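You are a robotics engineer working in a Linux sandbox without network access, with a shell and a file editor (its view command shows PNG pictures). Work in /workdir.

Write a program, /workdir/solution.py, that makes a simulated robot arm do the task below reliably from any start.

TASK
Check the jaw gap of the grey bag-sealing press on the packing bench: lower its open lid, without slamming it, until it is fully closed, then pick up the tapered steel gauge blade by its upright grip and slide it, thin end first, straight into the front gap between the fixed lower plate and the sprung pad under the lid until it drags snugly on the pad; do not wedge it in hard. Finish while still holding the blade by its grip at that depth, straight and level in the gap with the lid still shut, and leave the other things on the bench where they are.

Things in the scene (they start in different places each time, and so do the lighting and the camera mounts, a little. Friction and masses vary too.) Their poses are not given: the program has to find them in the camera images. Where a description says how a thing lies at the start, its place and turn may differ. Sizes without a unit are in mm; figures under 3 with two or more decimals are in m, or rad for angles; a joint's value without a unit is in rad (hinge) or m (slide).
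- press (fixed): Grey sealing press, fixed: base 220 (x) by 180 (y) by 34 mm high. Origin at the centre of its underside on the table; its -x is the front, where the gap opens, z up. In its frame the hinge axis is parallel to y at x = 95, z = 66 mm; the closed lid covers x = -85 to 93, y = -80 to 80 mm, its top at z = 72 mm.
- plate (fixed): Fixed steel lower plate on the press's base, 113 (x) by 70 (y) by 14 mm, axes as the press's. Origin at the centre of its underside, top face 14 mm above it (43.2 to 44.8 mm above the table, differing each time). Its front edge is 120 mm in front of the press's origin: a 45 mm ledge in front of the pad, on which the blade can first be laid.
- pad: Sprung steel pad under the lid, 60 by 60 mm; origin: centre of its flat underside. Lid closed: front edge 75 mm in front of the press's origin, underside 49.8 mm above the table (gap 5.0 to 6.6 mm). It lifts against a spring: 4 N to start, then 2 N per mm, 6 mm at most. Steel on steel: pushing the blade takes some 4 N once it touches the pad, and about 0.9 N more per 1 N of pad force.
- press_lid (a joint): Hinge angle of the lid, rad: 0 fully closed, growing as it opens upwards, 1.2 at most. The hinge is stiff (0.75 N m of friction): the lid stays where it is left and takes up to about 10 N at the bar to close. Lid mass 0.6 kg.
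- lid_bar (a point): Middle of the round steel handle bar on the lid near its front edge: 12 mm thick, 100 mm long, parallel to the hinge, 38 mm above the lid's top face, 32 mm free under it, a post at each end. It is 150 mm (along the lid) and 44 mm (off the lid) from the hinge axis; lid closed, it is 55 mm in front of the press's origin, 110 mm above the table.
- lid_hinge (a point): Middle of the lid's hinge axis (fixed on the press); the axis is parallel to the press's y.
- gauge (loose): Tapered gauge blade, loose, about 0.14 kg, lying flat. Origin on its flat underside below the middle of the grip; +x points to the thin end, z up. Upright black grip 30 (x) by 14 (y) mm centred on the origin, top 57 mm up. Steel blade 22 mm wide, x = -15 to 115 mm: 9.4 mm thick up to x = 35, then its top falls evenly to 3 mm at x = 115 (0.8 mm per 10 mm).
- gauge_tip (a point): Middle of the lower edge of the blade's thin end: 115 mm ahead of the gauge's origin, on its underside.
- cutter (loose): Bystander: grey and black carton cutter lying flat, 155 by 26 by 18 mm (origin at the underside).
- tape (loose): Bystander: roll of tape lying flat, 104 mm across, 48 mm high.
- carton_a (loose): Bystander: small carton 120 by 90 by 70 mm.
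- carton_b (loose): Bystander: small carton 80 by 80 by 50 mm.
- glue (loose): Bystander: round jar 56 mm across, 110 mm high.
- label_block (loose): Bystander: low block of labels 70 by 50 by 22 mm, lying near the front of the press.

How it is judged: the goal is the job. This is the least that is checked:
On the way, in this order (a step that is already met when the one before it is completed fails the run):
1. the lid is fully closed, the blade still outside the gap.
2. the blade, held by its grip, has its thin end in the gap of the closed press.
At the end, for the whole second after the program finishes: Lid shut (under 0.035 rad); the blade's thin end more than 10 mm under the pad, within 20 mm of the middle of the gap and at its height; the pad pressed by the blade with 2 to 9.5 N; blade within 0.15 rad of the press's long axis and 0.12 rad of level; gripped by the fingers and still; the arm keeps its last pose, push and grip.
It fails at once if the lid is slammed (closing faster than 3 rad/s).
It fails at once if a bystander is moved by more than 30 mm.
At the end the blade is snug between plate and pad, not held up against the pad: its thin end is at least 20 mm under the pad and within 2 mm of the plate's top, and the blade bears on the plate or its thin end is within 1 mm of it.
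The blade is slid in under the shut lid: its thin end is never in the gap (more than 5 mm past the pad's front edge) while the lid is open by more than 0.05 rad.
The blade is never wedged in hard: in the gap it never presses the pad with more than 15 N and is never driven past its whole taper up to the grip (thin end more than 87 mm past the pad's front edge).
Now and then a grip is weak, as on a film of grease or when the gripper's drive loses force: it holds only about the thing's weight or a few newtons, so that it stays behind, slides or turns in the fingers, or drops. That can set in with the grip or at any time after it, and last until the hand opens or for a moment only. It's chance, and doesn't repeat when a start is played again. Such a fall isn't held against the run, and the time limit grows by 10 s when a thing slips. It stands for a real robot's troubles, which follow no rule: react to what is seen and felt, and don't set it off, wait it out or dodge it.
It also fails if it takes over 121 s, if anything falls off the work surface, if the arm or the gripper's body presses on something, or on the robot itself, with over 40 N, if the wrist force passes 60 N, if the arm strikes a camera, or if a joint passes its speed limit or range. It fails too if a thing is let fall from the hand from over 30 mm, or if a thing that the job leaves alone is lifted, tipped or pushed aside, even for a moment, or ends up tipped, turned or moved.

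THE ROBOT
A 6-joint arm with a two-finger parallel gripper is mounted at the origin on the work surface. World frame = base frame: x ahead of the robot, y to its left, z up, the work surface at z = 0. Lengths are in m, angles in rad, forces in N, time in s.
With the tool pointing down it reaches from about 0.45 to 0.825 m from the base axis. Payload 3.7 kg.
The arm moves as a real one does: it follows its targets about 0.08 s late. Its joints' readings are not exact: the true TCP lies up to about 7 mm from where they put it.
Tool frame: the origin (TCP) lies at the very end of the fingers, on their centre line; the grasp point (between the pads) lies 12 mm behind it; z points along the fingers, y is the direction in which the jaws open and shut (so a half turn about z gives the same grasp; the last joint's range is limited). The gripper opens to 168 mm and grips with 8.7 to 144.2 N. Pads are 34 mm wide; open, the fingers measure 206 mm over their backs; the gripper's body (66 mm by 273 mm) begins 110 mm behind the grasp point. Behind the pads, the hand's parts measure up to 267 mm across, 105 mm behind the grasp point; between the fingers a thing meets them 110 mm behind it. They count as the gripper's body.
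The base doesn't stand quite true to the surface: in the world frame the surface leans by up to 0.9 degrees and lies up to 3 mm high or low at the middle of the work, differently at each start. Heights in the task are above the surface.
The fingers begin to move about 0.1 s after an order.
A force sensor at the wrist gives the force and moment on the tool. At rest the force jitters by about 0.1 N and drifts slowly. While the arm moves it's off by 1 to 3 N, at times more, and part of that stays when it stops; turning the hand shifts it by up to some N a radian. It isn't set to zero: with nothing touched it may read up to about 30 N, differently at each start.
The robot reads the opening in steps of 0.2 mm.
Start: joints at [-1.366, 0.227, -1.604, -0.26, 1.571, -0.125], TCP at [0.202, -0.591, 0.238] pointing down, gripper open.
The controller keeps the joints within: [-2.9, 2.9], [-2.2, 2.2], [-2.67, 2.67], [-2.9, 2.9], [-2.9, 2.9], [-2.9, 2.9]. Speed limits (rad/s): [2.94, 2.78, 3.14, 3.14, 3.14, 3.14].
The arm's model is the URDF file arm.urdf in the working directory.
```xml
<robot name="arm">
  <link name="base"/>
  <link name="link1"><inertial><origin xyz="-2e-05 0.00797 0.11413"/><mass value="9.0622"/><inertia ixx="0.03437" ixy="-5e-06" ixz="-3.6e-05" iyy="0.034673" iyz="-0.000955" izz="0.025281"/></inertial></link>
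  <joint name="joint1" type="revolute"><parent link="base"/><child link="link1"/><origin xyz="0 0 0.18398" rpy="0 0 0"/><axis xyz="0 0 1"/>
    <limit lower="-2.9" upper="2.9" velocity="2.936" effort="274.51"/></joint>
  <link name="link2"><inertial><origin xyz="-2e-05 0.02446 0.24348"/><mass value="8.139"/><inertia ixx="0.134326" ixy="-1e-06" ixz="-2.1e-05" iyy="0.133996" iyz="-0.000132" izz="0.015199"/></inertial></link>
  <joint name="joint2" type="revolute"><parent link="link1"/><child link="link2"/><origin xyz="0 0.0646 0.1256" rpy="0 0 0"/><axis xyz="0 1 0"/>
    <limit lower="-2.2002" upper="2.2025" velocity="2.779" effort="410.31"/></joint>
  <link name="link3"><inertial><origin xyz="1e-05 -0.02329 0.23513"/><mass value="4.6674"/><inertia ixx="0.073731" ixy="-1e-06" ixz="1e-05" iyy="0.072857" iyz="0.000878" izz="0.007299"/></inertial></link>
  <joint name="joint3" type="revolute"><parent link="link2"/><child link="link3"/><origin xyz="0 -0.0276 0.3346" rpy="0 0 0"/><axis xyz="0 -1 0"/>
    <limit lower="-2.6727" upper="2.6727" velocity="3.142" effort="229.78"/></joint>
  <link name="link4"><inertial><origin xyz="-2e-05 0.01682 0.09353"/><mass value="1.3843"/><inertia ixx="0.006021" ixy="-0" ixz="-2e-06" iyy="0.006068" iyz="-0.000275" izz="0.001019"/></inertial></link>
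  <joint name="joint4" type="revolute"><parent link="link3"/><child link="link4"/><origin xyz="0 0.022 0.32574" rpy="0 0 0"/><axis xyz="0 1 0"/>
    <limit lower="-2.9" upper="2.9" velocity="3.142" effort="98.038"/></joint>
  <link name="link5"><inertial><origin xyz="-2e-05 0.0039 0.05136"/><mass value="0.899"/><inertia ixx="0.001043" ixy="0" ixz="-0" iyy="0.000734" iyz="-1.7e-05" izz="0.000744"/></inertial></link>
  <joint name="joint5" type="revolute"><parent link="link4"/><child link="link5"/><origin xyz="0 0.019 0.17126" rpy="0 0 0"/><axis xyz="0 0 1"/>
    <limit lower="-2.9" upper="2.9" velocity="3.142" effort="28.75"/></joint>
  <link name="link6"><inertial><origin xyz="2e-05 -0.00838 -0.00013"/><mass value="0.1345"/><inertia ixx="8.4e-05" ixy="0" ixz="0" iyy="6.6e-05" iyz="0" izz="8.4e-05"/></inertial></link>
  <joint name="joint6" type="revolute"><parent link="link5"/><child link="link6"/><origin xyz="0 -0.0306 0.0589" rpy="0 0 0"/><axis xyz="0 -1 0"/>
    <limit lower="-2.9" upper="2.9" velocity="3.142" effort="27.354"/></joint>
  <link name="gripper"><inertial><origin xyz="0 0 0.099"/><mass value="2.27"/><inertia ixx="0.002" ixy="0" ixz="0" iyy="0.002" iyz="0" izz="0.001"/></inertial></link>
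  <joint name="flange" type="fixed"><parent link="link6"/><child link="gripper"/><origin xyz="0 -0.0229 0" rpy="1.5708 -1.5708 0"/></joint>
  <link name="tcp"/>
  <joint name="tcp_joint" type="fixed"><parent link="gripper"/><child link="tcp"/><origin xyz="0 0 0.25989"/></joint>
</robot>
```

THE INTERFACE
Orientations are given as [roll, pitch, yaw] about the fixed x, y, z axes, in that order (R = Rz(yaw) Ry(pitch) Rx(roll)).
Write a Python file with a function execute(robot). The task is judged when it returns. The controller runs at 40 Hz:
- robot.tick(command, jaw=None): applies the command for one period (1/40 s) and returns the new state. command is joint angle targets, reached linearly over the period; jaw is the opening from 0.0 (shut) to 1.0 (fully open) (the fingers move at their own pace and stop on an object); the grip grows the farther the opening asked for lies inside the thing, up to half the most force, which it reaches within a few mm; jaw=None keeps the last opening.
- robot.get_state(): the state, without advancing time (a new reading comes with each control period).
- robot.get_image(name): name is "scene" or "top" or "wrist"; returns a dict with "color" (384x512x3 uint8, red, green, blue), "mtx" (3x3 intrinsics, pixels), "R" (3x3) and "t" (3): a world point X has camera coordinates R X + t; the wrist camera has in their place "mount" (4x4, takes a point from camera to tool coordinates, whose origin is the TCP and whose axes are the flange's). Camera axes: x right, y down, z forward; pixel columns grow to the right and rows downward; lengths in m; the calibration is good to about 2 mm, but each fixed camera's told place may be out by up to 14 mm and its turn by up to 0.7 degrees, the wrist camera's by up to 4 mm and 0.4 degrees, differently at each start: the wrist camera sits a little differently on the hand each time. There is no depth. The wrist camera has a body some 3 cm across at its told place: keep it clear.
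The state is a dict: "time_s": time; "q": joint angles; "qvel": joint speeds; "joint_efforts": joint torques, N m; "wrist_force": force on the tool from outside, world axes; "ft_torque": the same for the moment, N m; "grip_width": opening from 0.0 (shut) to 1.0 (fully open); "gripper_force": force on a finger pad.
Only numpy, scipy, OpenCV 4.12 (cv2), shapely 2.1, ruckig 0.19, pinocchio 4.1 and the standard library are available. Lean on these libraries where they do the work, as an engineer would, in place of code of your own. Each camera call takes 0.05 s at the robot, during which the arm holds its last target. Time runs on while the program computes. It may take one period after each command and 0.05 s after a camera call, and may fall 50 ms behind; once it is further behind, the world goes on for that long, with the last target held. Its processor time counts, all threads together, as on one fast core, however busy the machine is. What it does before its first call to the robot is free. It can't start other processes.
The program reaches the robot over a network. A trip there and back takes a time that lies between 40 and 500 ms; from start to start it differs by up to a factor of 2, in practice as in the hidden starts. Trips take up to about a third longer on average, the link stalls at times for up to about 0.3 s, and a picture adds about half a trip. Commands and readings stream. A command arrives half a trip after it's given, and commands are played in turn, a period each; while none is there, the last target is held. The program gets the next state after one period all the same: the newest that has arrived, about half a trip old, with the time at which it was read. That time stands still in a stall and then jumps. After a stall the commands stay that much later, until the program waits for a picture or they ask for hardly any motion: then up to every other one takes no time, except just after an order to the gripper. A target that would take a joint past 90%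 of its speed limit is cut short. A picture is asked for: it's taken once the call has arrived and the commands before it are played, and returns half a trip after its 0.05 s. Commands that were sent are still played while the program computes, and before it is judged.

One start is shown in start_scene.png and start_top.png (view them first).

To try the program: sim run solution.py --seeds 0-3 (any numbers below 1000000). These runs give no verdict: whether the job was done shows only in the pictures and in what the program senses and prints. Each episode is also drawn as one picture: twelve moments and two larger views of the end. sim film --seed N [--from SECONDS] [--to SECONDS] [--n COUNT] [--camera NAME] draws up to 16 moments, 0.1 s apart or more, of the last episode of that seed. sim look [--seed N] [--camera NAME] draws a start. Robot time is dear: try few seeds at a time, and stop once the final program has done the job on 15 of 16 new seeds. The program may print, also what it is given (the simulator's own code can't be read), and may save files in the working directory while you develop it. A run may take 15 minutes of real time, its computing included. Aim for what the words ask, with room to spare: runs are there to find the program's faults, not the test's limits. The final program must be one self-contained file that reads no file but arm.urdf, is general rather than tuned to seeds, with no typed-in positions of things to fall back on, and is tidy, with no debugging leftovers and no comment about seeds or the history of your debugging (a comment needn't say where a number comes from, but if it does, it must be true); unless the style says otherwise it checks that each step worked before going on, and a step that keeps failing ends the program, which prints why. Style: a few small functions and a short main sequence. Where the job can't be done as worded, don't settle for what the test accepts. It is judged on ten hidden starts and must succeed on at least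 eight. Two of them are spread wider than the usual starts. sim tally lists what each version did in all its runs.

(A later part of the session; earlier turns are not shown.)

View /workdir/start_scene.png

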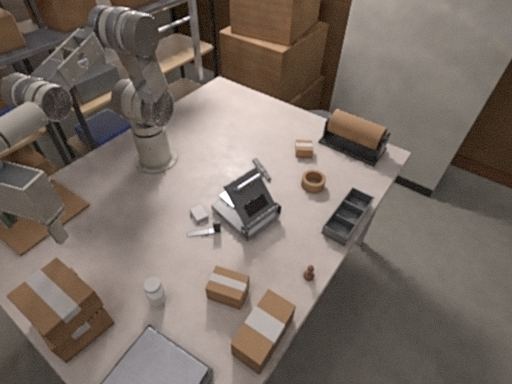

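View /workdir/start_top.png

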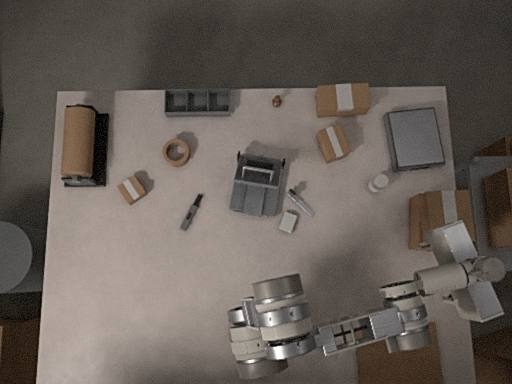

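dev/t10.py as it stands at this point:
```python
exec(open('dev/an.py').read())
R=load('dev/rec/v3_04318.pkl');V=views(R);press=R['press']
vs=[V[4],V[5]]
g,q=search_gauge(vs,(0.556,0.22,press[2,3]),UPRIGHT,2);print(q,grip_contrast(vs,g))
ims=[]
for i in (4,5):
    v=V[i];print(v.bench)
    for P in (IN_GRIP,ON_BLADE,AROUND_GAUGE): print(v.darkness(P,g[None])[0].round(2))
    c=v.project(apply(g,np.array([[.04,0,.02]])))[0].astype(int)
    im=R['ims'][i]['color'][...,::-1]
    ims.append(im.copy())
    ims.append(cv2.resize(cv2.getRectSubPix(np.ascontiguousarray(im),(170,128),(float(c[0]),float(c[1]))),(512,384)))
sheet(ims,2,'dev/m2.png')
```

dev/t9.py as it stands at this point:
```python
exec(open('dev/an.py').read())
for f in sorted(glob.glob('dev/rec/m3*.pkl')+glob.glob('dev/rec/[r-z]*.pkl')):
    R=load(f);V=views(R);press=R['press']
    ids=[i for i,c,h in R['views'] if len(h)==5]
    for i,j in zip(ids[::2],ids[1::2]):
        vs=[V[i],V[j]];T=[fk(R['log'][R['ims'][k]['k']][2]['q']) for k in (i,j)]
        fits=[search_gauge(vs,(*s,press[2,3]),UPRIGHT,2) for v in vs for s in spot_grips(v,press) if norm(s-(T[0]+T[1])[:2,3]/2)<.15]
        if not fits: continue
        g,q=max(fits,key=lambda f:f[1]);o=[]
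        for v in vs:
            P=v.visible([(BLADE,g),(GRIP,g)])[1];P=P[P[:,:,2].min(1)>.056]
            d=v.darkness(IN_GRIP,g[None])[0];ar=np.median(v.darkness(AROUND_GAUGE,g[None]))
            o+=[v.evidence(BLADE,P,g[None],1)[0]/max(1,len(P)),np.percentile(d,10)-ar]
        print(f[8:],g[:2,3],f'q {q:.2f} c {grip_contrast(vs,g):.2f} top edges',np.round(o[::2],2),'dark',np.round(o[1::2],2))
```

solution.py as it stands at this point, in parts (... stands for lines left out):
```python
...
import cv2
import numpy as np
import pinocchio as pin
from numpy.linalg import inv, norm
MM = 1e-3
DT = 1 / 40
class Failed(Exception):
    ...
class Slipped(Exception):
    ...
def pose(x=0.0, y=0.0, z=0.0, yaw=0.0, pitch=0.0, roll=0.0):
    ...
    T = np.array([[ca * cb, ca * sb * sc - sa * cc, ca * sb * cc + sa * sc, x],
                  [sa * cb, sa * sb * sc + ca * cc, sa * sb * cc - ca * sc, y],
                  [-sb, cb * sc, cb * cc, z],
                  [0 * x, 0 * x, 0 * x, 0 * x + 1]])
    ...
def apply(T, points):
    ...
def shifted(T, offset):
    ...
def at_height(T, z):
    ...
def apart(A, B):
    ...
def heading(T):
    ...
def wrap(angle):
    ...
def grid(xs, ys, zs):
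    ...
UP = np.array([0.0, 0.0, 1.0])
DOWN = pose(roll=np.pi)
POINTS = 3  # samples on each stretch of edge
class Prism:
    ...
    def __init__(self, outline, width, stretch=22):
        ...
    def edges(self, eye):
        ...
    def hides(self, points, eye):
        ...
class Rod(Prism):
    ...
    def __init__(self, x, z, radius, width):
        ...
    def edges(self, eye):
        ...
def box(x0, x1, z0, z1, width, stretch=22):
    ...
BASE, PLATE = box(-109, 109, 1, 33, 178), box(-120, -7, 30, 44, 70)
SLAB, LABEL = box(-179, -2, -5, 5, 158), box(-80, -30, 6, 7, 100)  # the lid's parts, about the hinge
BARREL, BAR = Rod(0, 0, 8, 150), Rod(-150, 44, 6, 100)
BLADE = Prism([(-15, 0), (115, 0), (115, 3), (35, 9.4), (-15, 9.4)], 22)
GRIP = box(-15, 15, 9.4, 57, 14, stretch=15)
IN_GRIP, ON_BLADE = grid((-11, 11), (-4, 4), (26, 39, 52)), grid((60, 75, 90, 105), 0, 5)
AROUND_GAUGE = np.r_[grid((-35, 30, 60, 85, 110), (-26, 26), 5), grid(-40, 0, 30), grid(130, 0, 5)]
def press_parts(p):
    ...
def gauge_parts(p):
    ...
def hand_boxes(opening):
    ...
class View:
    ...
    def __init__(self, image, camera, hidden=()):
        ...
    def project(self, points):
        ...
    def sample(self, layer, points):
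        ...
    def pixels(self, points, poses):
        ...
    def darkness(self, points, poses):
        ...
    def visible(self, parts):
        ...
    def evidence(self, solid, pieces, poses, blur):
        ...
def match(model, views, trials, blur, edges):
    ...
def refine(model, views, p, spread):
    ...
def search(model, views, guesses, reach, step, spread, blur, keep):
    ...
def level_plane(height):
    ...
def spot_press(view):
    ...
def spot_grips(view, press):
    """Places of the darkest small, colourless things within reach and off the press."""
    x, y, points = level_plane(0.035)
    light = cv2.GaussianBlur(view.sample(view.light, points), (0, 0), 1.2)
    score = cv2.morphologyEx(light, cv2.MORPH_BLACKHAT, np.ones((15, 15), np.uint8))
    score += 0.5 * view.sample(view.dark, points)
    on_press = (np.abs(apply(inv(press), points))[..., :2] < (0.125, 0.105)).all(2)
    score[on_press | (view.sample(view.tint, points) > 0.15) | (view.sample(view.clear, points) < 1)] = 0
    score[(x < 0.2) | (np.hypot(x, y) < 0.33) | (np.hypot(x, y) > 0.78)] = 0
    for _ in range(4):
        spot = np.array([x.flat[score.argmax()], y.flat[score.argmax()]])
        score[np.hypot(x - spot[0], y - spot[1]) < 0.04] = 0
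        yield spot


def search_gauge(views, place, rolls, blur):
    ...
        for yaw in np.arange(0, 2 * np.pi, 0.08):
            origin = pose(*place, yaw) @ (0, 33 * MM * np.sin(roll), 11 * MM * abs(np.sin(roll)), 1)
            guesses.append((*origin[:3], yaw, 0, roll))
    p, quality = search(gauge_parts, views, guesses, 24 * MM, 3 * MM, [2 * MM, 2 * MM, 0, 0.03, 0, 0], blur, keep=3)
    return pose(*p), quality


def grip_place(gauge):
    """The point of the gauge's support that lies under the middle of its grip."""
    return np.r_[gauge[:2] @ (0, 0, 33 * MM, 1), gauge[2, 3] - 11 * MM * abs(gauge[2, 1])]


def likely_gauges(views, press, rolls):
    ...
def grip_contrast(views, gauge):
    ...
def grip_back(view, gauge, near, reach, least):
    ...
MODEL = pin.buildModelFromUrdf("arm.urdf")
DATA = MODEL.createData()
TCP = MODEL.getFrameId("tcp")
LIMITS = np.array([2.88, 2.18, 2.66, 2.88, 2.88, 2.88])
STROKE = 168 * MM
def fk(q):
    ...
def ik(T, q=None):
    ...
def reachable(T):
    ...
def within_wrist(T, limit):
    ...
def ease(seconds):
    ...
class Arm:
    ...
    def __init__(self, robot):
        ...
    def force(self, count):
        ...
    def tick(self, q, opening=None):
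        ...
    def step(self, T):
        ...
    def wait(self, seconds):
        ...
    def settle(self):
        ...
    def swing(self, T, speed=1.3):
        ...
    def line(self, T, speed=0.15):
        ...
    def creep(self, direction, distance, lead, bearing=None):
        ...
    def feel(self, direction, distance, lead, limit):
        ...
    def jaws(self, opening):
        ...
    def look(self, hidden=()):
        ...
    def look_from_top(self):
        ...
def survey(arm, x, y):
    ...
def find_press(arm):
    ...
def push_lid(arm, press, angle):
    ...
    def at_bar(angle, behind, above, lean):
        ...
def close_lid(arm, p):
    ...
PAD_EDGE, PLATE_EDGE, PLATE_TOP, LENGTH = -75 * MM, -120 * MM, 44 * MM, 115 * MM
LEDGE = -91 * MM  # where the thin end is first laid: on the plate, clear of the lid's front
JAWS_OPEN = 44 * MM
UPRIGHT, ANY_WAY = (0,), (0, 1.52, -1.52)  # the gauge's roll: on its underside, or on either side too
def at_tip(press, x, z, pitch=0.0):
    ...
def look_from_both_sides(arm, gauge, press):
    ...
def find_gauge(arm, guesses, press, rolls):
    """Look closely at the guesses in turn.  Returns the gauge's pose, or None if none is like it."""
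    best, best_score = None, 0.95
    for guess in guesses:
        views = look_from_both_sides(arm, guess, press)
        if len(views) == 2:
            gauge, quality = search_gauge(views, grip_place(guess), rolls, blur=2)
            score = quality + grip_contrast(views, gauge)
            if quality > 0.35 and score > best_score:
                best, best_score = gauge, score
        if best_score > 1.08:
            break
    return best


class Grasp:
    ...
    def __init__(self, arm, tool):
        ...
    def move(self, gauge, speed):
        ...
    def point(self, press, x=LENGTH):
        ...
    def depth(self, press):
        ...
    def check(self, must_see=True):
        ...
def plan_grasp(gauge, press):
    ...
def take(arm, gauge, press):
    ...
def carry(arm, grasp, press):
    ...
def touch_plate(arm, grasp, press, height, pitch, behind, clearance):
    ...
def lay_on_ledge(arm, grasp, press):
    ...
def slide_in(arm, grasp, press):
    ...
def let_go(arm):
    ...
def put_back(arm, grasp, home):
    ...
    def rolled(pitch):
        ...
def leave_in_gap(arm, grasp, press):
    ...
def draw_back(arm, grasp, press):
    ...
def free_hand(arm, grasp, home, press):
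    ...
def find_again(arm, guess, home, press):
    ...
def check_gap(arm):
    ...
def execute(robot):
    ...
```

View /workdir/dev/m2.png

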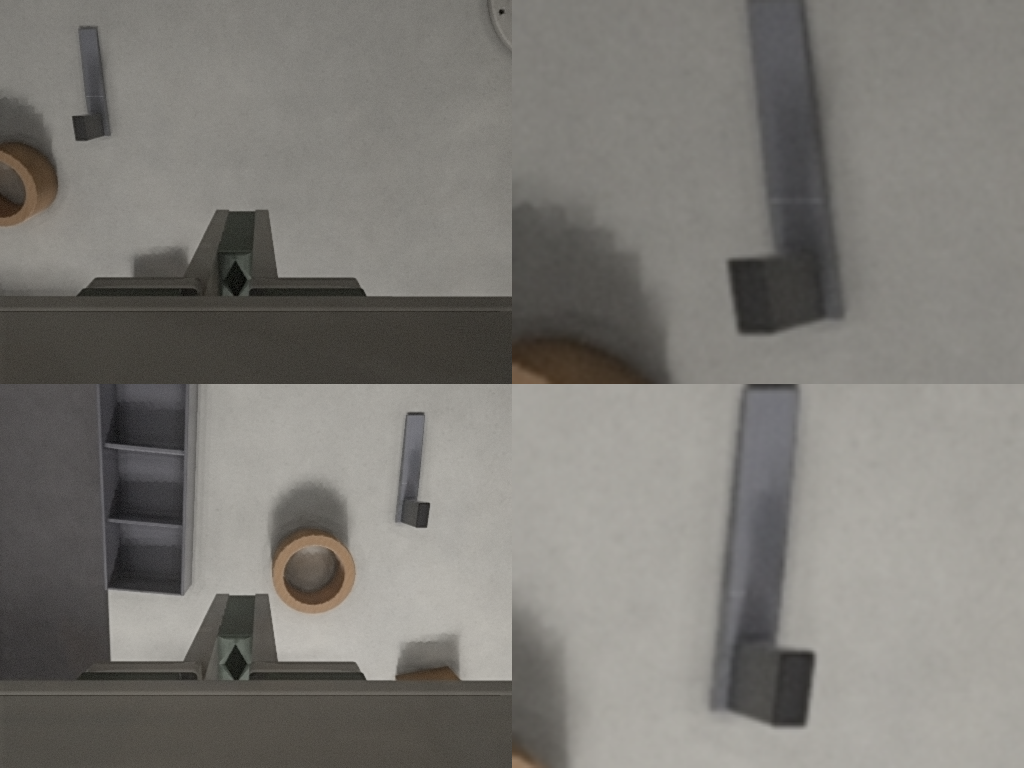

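```bash
cd /workdir && cat > dev/t10.py <<'E'
exec(open('dev/an.py').read())
R=load('dev/rec/v3_04318.pkl');V=views(R);press=R['press'];print(press[:3,3])
vs=[V[4],V[5]]
g,q=search_gauge(vs,(0.556,0.22,press[2,3]),UPRIGHT,2);print(g[:3,3],q,grip_contrast(vs,g))
L=[draw(R['ims'][i],V[i],[(BLADE,g),(GRIP,g)]) for i in (4,5)]
p,q=refine(gauge_parts,vs,np.r_[g[:3,3],heading(g),0,0],[3*MM,3*MM,3*MM,.03,0,0]);g=pose(*p);print(p,q,grip_contrast(vs,g))
L+=[draw(R['ims'][i],V[i],[(BLADE,g),(GRIP,g)]) for i in (4,5)]
sheet(L,2,'dev/m2.png')
for f in sorted(glob.glob('dev/rec/m3*.pkl')+glob.glob('dev/rec/[r-z]*.pkl')):
    R=load(f);V=views(R);press=R['press']
    ids=[i for i,c,h in R['views'] if len(h)==5]
    for i,j in zip(ids[::2],ids[1::2]):
        vs=[V[i],V[j]];T=[fk(R['log'][R['ims'][k]['k']][2]['q']) for k in (i,j)]
        fits=[search_gauge(vs,(*s,press[2,3]),UPRIGHT,2) for v in vs for s in spot_grips(v,press) if norm(s-(T[0]+T[1])[:2,3]/2)<.15]
        if not fits: continue
        g,q=max(fits,key=lambda f:f[1])
        p,q2=refine(gauge_parts,vs,np.r_[g[:3,3],heading(g),0,0],[3*MM,3*MM,3*MM,.03,0,0]);g2=pose(*p)
        print(f[8:],g[:3,3],f'q {q:.2f} c {grip_contrast(vs,g):.2f} -> ',((g2-g)[:3,3]*1e3).round(1),f'{wrap(heading(g2)-heading(g)):.3f} q {q2:.2f} c {grip_contrast(vs,g2):.2f}')
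E
python3 dev/t10.py
```

View /workdir/dev/m2.png

```text
[ 0.6016 -0.1292 -0.0012]
[ 0.5564  0.2202 -0.0012] 0.4616412111075528 0.41064134
[ 0.5537  0.2201 -0.0082 -1.4913  0.      0.    ] 0.5658717271758289 0.8999999999999999
m3_02093.pkl [ 0.4605  0.2733 -0.0069] q 0.36 c -0.06 ->  [ 1.6 -0.1 -6.8] -0.003 q 0.40 c 0.22
m3_02093.pkl [ 0.5863 -0.3426 -0.0069] q 0.61 c 0.90 ->  [0.2 0.  0.6] 0.002 q 0.61 c 0.90
m3_02107.pkl [ 0.495  -0.2654 -0.0016] q 0.39 c 0.02 ->  [ -0.6  -3.  -17.1] 0.019 q 0.47 c 0.57
m3_02107.pkl [ 0.6079  0.34   -0.0016] q 0.58 c 0.90 ->  [-0.6 -1.   4.4] -0.002 q 0.63 c 0.90
m3_03374.pkl [ 0.5113  0.2314 -0.0046] q 0.28 c -0.34 ->  [ -3.2  -6.5 -16.8] -0.087 q 0.34 c -0.01
m3_03374.pkl [ 0.6112 -0.1678 -0.0046] q 0.52 c 0.90 ->  [0.5 0.2 1. ] -0.012 q 0.53 c 0.90
m3_03374.pkl [ 0.6076 -0.1688 -0.0046] q 0.54 c 0.90 ->  [0.4 0.1 1.2] -0.010 q 0.54 c 0.90
r1_00937.pkl [ 0.463  -0.3007 -0.0033] q 0.65 c 0.90 ->  [-0.9  1.3 -3.8] 0.000 q 0.67 c 0.90
r1_01065.pkl [ 0.4919  0.276  -0.0016] q 0.60 c 0.90 ->  [ 0.   0.  -0.3] 0.000 q 0.60 c 0.90
r1_01946.pkl [ 0.4583  0.212  -0.0045] q 0.61 c 0.90 ->  [0.  0.  0.4] -0.000 q 0.61 c 0.90
r1_04202.pkl [ 0.3885  0.0971 -0.0045] q 0.41 c 0.45 ->  [ -2.   -5.8 -21.8] -0.013 q 0.45 c 0.64
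v1_00135.pkl [ 0.5679 -0.1795 -0.0042] q 0.56 c 0.79 ->  [-0.2  0.4 -1.1] 0.009 q 0.56 c 0.80
v1_01333.pkl [ 0.5669  0.3248 -0.0047] q 0.45 c 0.69 ->  [ 1.7 -2.4 -4.5] -0.031 q 0.47 c 0.81
v1_01333.pkl [ 0.4366 -0.311  -0.0047] q 0.22 c -0.28 ->  [ -0.8  -6.9 -13. ] 0.009 q 0.28 c 0.39
v1_01333.pkl [ 0.4905 -0.3092 -0.0047] q 0.22 c 0.06 ->  [  4.9  -6.7 -28.5] 0.030 q 0.29 c 0.59
v1_01333.pkl [ 0.5652  0.523  -0.0047] q 0.21 c 0.38 ->  [ 0.3  0.1 -1.3] 0.000 q 0.21 c 0.42
v1_01366.pkl [ 0.4736 -0.2979 -0.0043] q 0.64 c 0.90 ->  [-0.6 -1.   2.4] 0.000 q 0.66 c 0.90
v1_01366.pkl [ 0.4767 -0.2983 -0.0043] q 0.66 c 0.90 ->  [-0.5 -0.7  1.3] 0.003 q 0.66 c 0.90
v1_01786.pkl [ 0.4853  0.2151 -0.0064] q 0.66 c 0.89 ->  [-0.3  0.3  5.4] -0.041 q 0.68 c 0.83
v1_01786.pkl [ 0.4083  0.0222 -0.0064] q 0.42 c 0.40 ->  [0.6 1.7 5. ] 0.013 q 0.42 c 0.40
v1_01809.pkl [ 0.4595 -0.2584 -0.0046] q 0.58 c 0.90 ->  [ 0.1 -0.   2.5] 0.007 q 0.61 c 0.90
v1_01809.pkl [ 0.4626 -0.2606 -0.0046] q 0.60 c 0.90 ->  [-0.5 -0.2  2.6] 0.016 q 0.62 c 0.90
v1_02063.pkl [ 0.3938 -0.2784 -0.0051] q 0.61 c 0.90 ->  [-0.3 -0.1 -2.8] -0.003 q 0.64 c 0.90
v1_03167.pkl [ 0.4571 -0.3433 -0.0018] q 0.61 c 0.90 ->  [ 0.1 -0.1  1.3] 0.003 q 0.63 c 0.90
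v1_03629.pkl [ 0.4071  0.3467 -0.0071] q 0.54 c 0.90 ->  [ 0.2 -0.  -0.6] 0.000 q 0.54 c 0.90
v2_00699.pkl [ 0.4328 -0.1475 -0.003 ] q 0.56 c 0.90 ->  [3.6 2.3 7.5] -0.030 q 0.64 c 0.90
v2_01468.pkl [ 0.5739  0.1662 -0.0018] q 0.62 c 0.87 ->  [0.  0.1 0.2] 0.001 q 0.62 c 0.87
v2_01995.pkl [ 0.4495  0.1818 -0.0036] q 0.68 c 0.90 ->  [0.1 0.2 1.9] -0.006 q 0.70 c 0.90
v2_03629.pkl [ 0.4077  0.3469 -0.0072] q 0.54 c 0.90 ->  [ 0.4 -0.6  1.5] -0.004 q 0.55 c 0.90
v3_01062.pkl [ 0.5406  0.2305 -0.0006] q 0.61 c 0.90 ->  [ 0.2 -0.   3.9] 0.016 q 0.63 c 0.90
v3_01062.pkl [ 0.6248  0.2965 -0.0006] q 0.33 c 0.89 ->  [-0.1  0.5  1.1] -0.005 q 0.33 c 0.88
v3_01062.pkl [ 0.3988  0.5811 -0.0006] q -0.01 c 0.00 ->  [ 0.5 -1.1 -4.4] 0.100 q -0.02 c 0.00
v3_01062.pkl [ 0.4188 -0.3205 -0.0006] q 0.33 c -0.31 ->  [ 0.3  1.3 -2.3] 0.030 q 0.34 c -0.26
v3_01062.pkl [ 0.6264  0.2847 -0.0006] q 0.28 c 0.81 ->  [ 0.5 -0.1 -7.2] -0.074 q 0.28 c 0.84
v3_04318.pkl [ 0.5564  0.2202 -0.0012] q 0.46 c 0.41 ->  [-2.7 -0.1 -7. ] 0.018 q 0.57 c 0.90
v3_04318.pkl [ 0.694  -0.23   -0.0012] q 0.48 c 0.30 ->  [-0.3  0.4  2.3] -0.007 q 0.49 c 0.30
v3_04318.pkl [ 0.5092 -0.3115 -0.0012] q 0.27 c -0.14 ->  [  3.2 -10.4 -27.5] 0.014 q 0.34 c 0.39
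v3_04318.pkl [ 0.3482 -0.705  -0.0012] q 0.13 c 0.08 ->  [ 3.  -0.3 -4.2] -0.006 q 0.13 c 0.08
```

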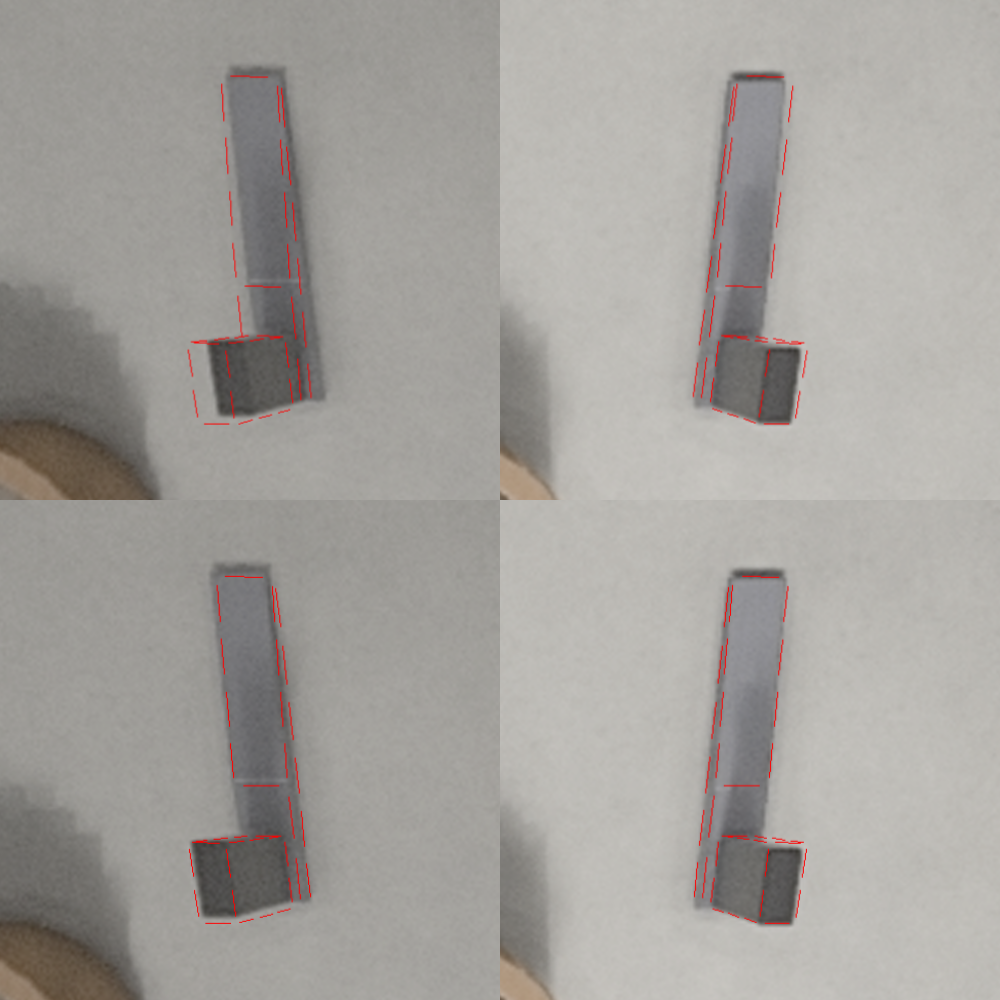

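```bash
cd /workdir && cat > dev/t11.py <<'E'
exec(open('dev/an.py').read())
for f in sorted(glob.glob('dev/rec/m3*.pkl')+glob.glob('dev/rec/[r-z]*.pkl')):
    R=load(f);V=views(R);press=R['press']
    if not any(b in('slide','slide_in') for a,b in R['marks']): continue
    ids=[i for i,c,h in R['views'] if len(h)==5]
    for i,j in zip(ids[::2],ids[1::2]):
        vs=[V[i],V[j]];T=[fk(R['log'][R['ims'][k]['k']][2]['q']) for k in (i,j)]
        fits=[search_gauge(vs,(*s,press[2,3]),UPRIGHT,2) for v in vs for s in spot_grips(v,press) if norm(s-(T[0]+T[1])[:2,3]/2)<.15]
        if not fits: continue
        g,q=max(fits,key=lambda f:f[1])
        if q<.44: continue
        p,q2=refine(gauge_parts,vs,np.r_[g[:3,3],heading(g),0,0],[3*MM,3*MM,3*MM,.03,0,0]);g2=pose(*p)
        print(f[8:],'seen',((g2-g)[2,3]*1e3).round(1),'felt',round(44.4-slide(R)[1][5],1))
R=load('dev/rec/v3_01062.pkl');print(R['marks'],len(R['ims']));strip(R,range(6,len(R['ims'])),n=4)
E
python3 dev/t11.py; sim film --seed 207 --from 43 --to 48 --n 12
```

View /workdir/dev/m2.png

```text
m3_02093.pkl seen 0.6 felt 1.8
m3_02107.pkl seen 4.4 felt 1.7
m3_03374.pkl seen 1.0 felt 0.3
m3_03374.pkl seen 1.2 felt 0.3
r1_00937.pkl seen -3.8 felt -0.8
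r1_01065.pkl seen -0.3 felt 1.7
r1_01946.pkl seen 0.4 felt 0.2
v1_00135.pkl seen -1.1 felt -0.7
v1_01333.pkl seen -4.5 felt 0.9
v1_01366.pkl seen 2.4 felt -4.3
v1_01366.pkl seen 1.3 felt -4.3
v1_01786.pkl seen 5.4 felt 0.8
v1_01809.pkl seen 2.5 felt 2.6
v1_01809.pkl seen 2.6 felt 2.6
v1_02063.pkl seen -2.8 felt -4.3
v1_03167.pkl seen 1.3 felt 1.6
v2_00699.pkl seen 7.5 felt 6.1
v2_01468.pkl seen 0.2 felt 3.2
v2_01995.pkl seen 1.9 felt 1.0
v2_03629.pkl seen 1.5 felt 1.1
[(0, 'find_press'), (185, 'close_lid'), (522, 'feel'), (1016, 'take'), (1295, 'grip_back'), (1295, 'carry'), (1335, 'grip_back'), (1495, 'grip_back'), (1544, 'lay_on_ledge'), (1544, 'touch_plate'), (1564, 'feel'), (1855, 'free_hand')] 19
picture: /workdir/pics/part_2_207.png
<string>:18: RuntimeWarning: Mean of empty slice.
numpy/_core/_methods.py:136: RuntimeWarning: invalid value encountered in divide
  ret = um.true_divide(
```

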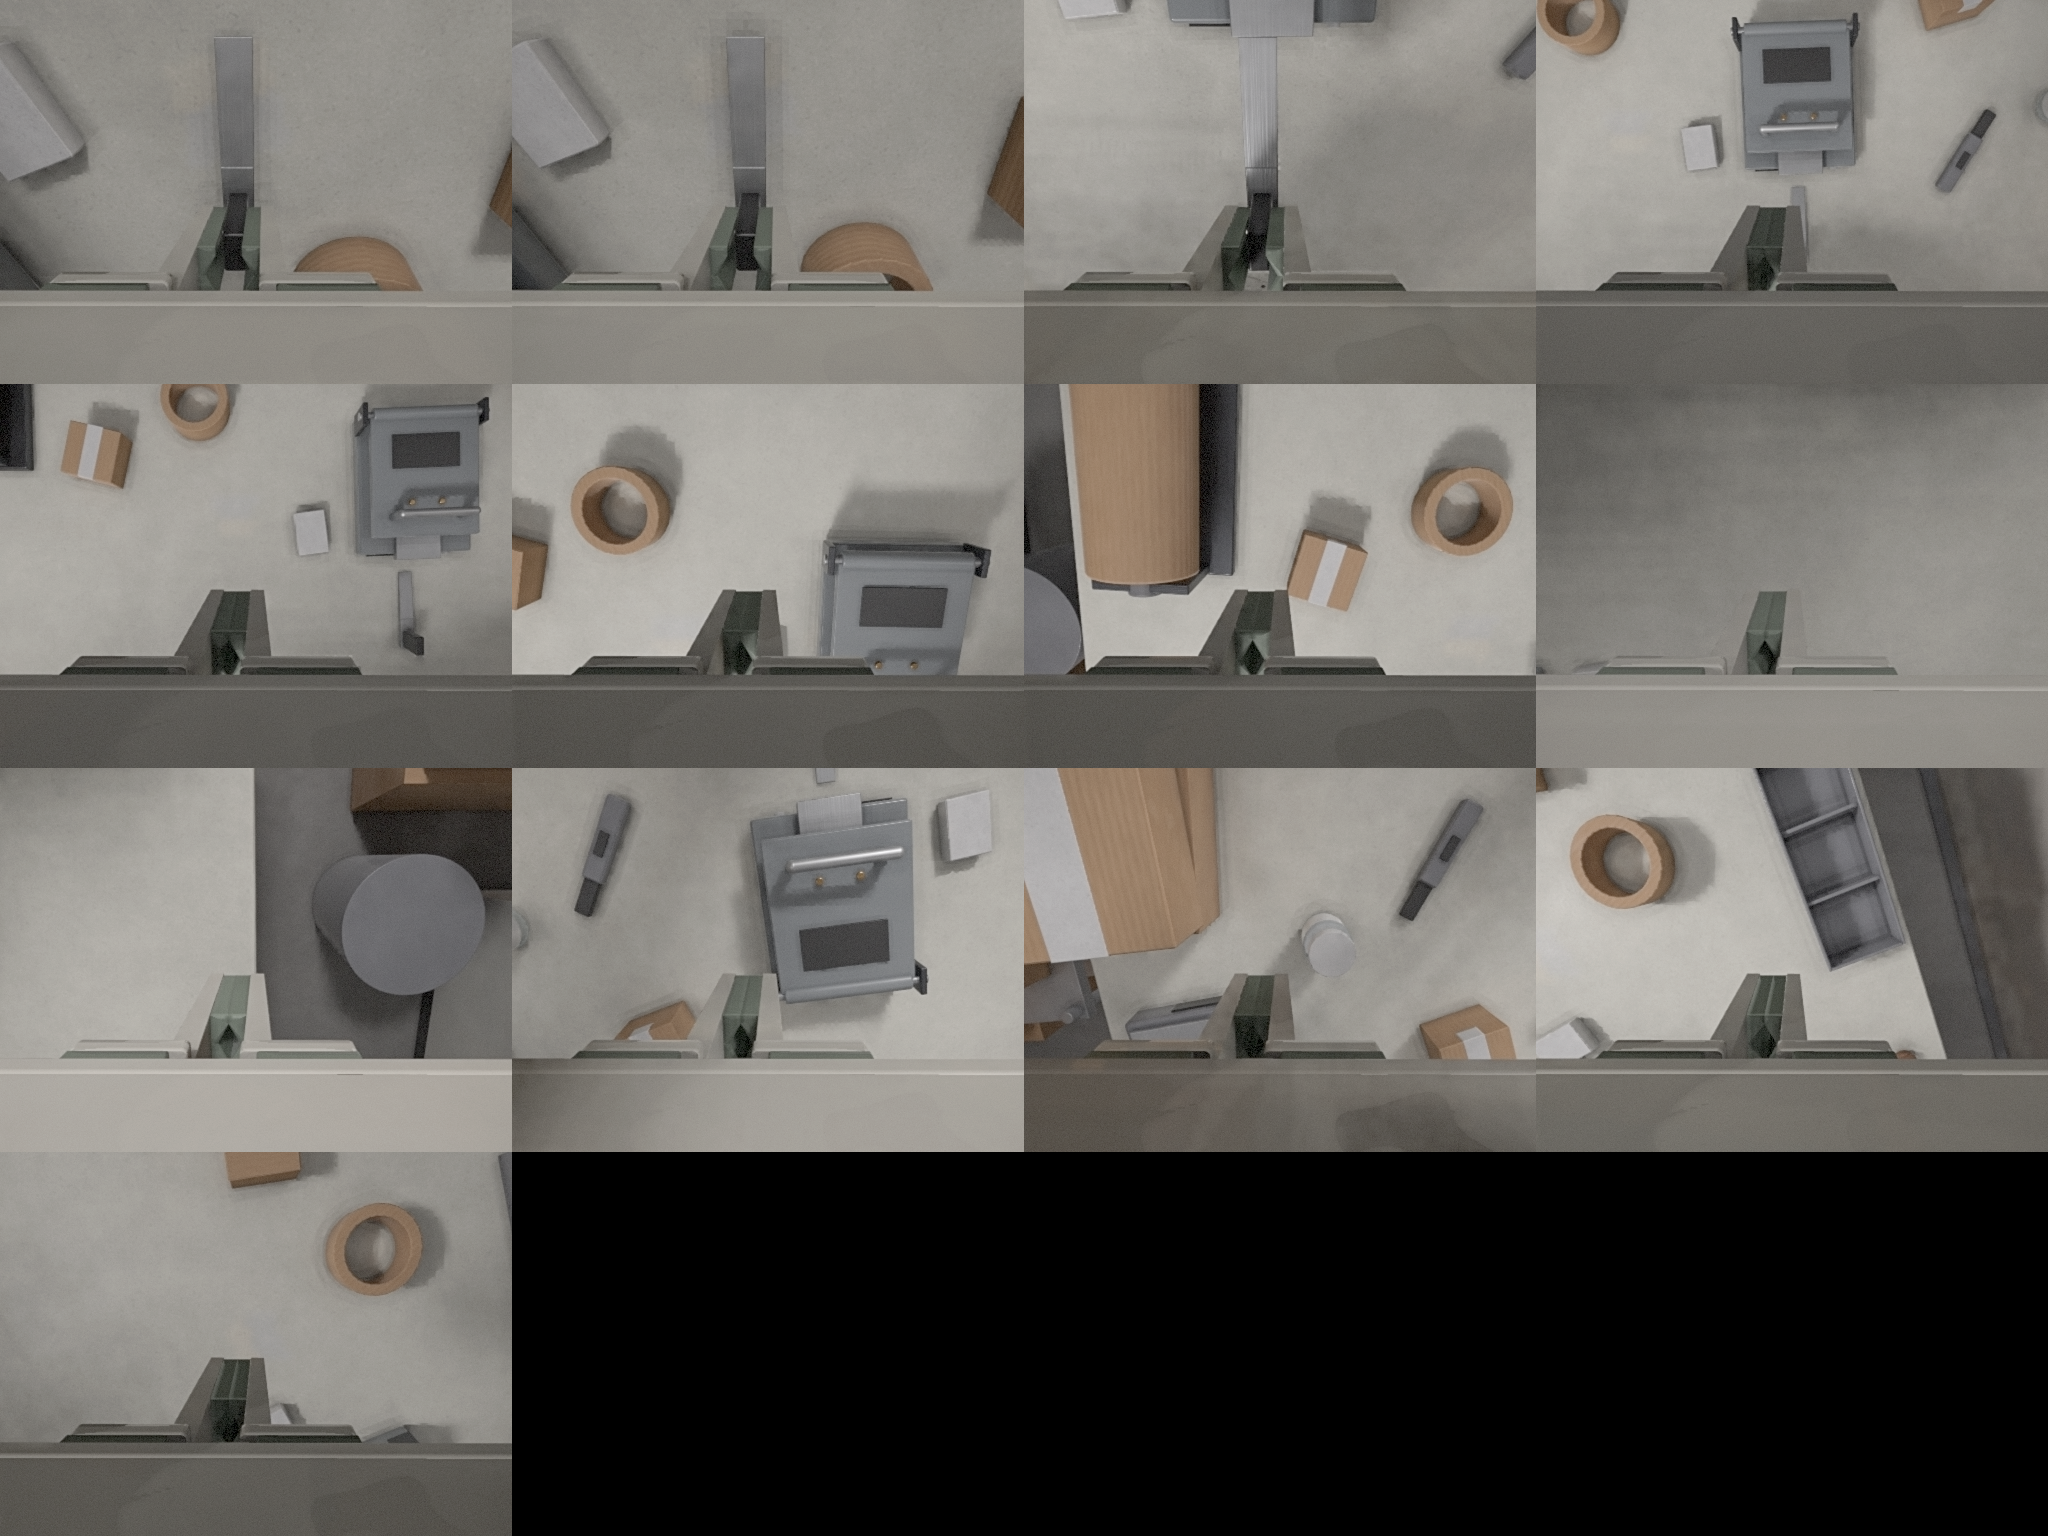

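```bash
cd /workdir && python3 - <<'E'
s=open('solution.py').read()
s=s.replace("score[(x < 0.2) | (np.hypot(x, y) < 0.33) | (np.hypot(x, y) > 0.78)] = 0","score[(x < 0.2) | (np.hypot(x, y) < 0.25) | (np.hypot(x, y) > 0.78)] = 0")
s=s.replace('''def grip_place(gauge):''','''def fit_height(views, gauge, quality):
    """Fit again with the height free, as the bench leans.  A fit that strays from the bench is not used."""
    start = np.r_[gauge[:3, 3], heading(gauge), 0, np.arcsin(gauge[2, 1])]
    p, better = refine(gauge_parts, views, start, [3 * MM, 3 * MM, 3 * MM, 0.03, 0, 0])
    return (pose(*p), better) if abs(p[2] - start[2]) < 12 * MM else (gauge, quality)


def grip_place(gauge):''')
s=s.replace('''            gauge, quality = search_gauge(views, grip_place(guess), rolls, blur=2)
            score = quality + grip_contrast(views, gauge)
            if quality > 0.35 and score > best_score:
                best, best_score = gauge, score
''','''            on_support, quality = search_gauge(views, grip_place(guess), rolls, blur=2)
            gauge, quality = fit_height(views, on_support, quality)
            score = quality + grip_contrast(views, gauge)
            if quality > 0.38 and score > best_score:
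                best, best_score = at_height(gauge, (gauge[2, 3] + on_support[2, 3]) / 2), score
''')
open('solution.py','w').write(s)
E
cat > dev/t12.py <<'E'
exec(open('dev/an.py').read())
R=load('dev/rec/v3_01062.pkl');V=views(R);press=R['press'];print(press[:3,3],heading(press))
L=likely_gauges([V[9],V[10]],press,ANY_WAY)
for g in L: print(g[:3,3],heading(g),g[2,1])
g=L[0]
above = pose(*g[:2, 3], press[2, 3] + 0.23, heading(g))
for side in (-1,1): print([reachable(above @ pose(-0.05, side * far) @ DOWN) for far in (0.2, 0.14, 0.08, 0)])
for x in (g[0,3],.33,.31,.29,.27,.25):
    h=g.copy();h[0,3]=x
    try: t=plan_grasp(h,press);print(x,np.arcsin(-t[2,0]),ik(h@t),ik(at_height(h@t,.17)),ik(shifted(h@t,.145*UP)))
    except Failed as e: print(x,e)
for f in sorted(glob.glob('dev/rec/m3*.pkl')+glob.glob('dev/rec/[r-z]*.pkl')):
    R=load(f);V=views(R);press=R['press']
    top=V[0];p=np.r_[press[:3,3],heading(press),.7]
    print(f[8:],[g[:2,3].round(2).tolist() for g in likely_gauges([V[0],V[1],V[2]],press,UPRIGHT)])
E
python3 dev/t12.py
```

```text
[ 0.5238 -0.0414 -0.0006] 0.03711113305846255
[ 0.6445  0.3296 -0.0006] 0.05854304997797286 0.0
[ 0.266  -0.0506 -0.0006] 0.0692394333313512 0.0
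[ 0.4806 -0.3336 -0.0006] 2.7794340529376376 0.0
[0.6814 0.2474 0.0103] 1.193920739266148 -0.998710143975583
[np.True_, np.True_, np.True_, np.True_]
[np.True_, np.True_, np.True_, np.True_]
0.6444994547048244 0.24 [ 0.3395  0.8945 -1.1109 -0.2037  1.6367  0.2733] [ 0.3395  0.7644 -0.8802  0.1571  1.6367  0.2733] [ 0.3395  0.7644 -0.8809  0.1564  1.6367  0.2733]
0.33 0.24 [ 0.5491  0.2552 -2.2179 -0.6896  1.683   0.4786] [ 0.5491 -0.0482 -1.999  -0.1674  1.683   0.4786] [ 0.5491 -0.0479 -1.9995 -0.1682  1.683   0.4786]
0.31 0.24 [ 0.5702  0.2207 -2.2687 -0.7083  1.6874  0.4993] [ 0.5702 -0.0951 -2.044  -0.1678  1.6874  0.4993] [ 0.5702 -0.0948 -2.0445 -0.1686  1.6874  0.4993]
0.29 0.24 [ 0.5927  0.1864 -2.3178 -0.7258  1.6921  0.5215] [ 0.5927 -0.1421 -2.0867 -0.1663  1.6921  0.5215] [ 0.5927 -0.1418 -2.0872 -0.1671  1.6921  0.5215]
0.27 0.24 [ 0.6167  0.1525 -2.3651 -0.7421  1.697   0.5452] [ 0.6167 -0.1889 -2.1272 -0.1628  1.697   0.5452] [ 0.6167 -0.1886 -2.1278 -0.1637  1.697   0.5452]
0.25 0.24 [ 0.6423  0.1188 -2.4107 -0.7573  1.7022  0.5705] [ 0.6423 -0.2357 -2.1656 -0.1577  1.7022  0.5705] [ 0.6423 -0.2354 -2.1661 -0.1585  1.7022  0.5705]
m3_02093.pkl [[0.59, -0.34], [0.48, 0.26], [0.41, 0.28], [0.49, 0.45]]
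m3_02107.pkl [[0.61, 0.34], [0.51, -0.26], [0.43, -0.25], [0.5, 0.42]]
m3_03374.pkl [[0.62, -0.17], [0.53, 0.22], [0.44, 0.26], [0.47, 0.25]]
r1_00937.pkl [[0.46, -0.3], [0.57, 0.32], [0.48, 0.32], [0.5, 0.32]]
r1_01065.pkl [[0.49, 0.28], [0.27, -0.62], [0.57, -0.2], [0.47, -0.23]]
r1_01946.pkl [[0.46, -0.32], [0.46, 0.2], [0.4, -0.28], [0.73, 0.31]]
r1_04202.pkl [[0.41, 0.1], [0.54, -0.25], [0.29, -0.62], [0.58, 0.47]]
v1_00135.pkl [[0.57, -0.18], [0.29, -0.63], [0.7, 0.38], [0.62, -0.27]]
v1_01333.pkl [[0.56, 0.32], [0.58, 0.46], [0.72, 0.28], [0.49, 0.45]]
v1_01366.pkl [[0.47, -0.3], [0.55, 0.25], [0.48, 0.27], [0.7, 0.29]]
v1_01786.pkl [[0.49, 0.21], [0.46, -0.29], [0.39, -0.3], [0.72, 0.34]]
v1_01809.pkl [[0.46, -0.26], [0.51, 0.24], [0.45, 0.25], [0.29, -0.66]]
v1_02063.pkl [[0.41, 0.23], [0.41, -0.27], [0.49, 0.28], [0.66, 0.32]]
v1_03167.pkl [[0.47, -0.35], [0.21, -0.13], [0.49, 0.32], [0.7, 0.33]]
v1_03629.pkl [[0.4, 0.35], [0.5, -0.27], [0.49, 0.43], [0.46, -0.26]]
v2_00699.pkl [[0.56, 0.34], [0.51, 0.31], [0.44, -0.15], [0.47, 0.3]]
v2_01468.pkl [[0.58, 0.16], [0.28, -0.66], [0.72, 0.35], [0.66, 0.28]]
v2_01995.pkl [[0.55, 0.58], [0.46, -0.28], [0.39, -0.29], [0.49, -0.27]]
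v2_03629.pkl [[0.4, 0.35], [0.5, -0.27], [0.49, 0.43], [0.46, -0.26]]
v3_01062.pkl [[0.55, 0.24], [0.64, 0.33], [0.43, -0.31], [0.47, -0.35]]
v3_04318.pkl [[0.55, 0.22], [0.53, -0.31], [0.46, -0.32], [0.71, -0.05]]
```

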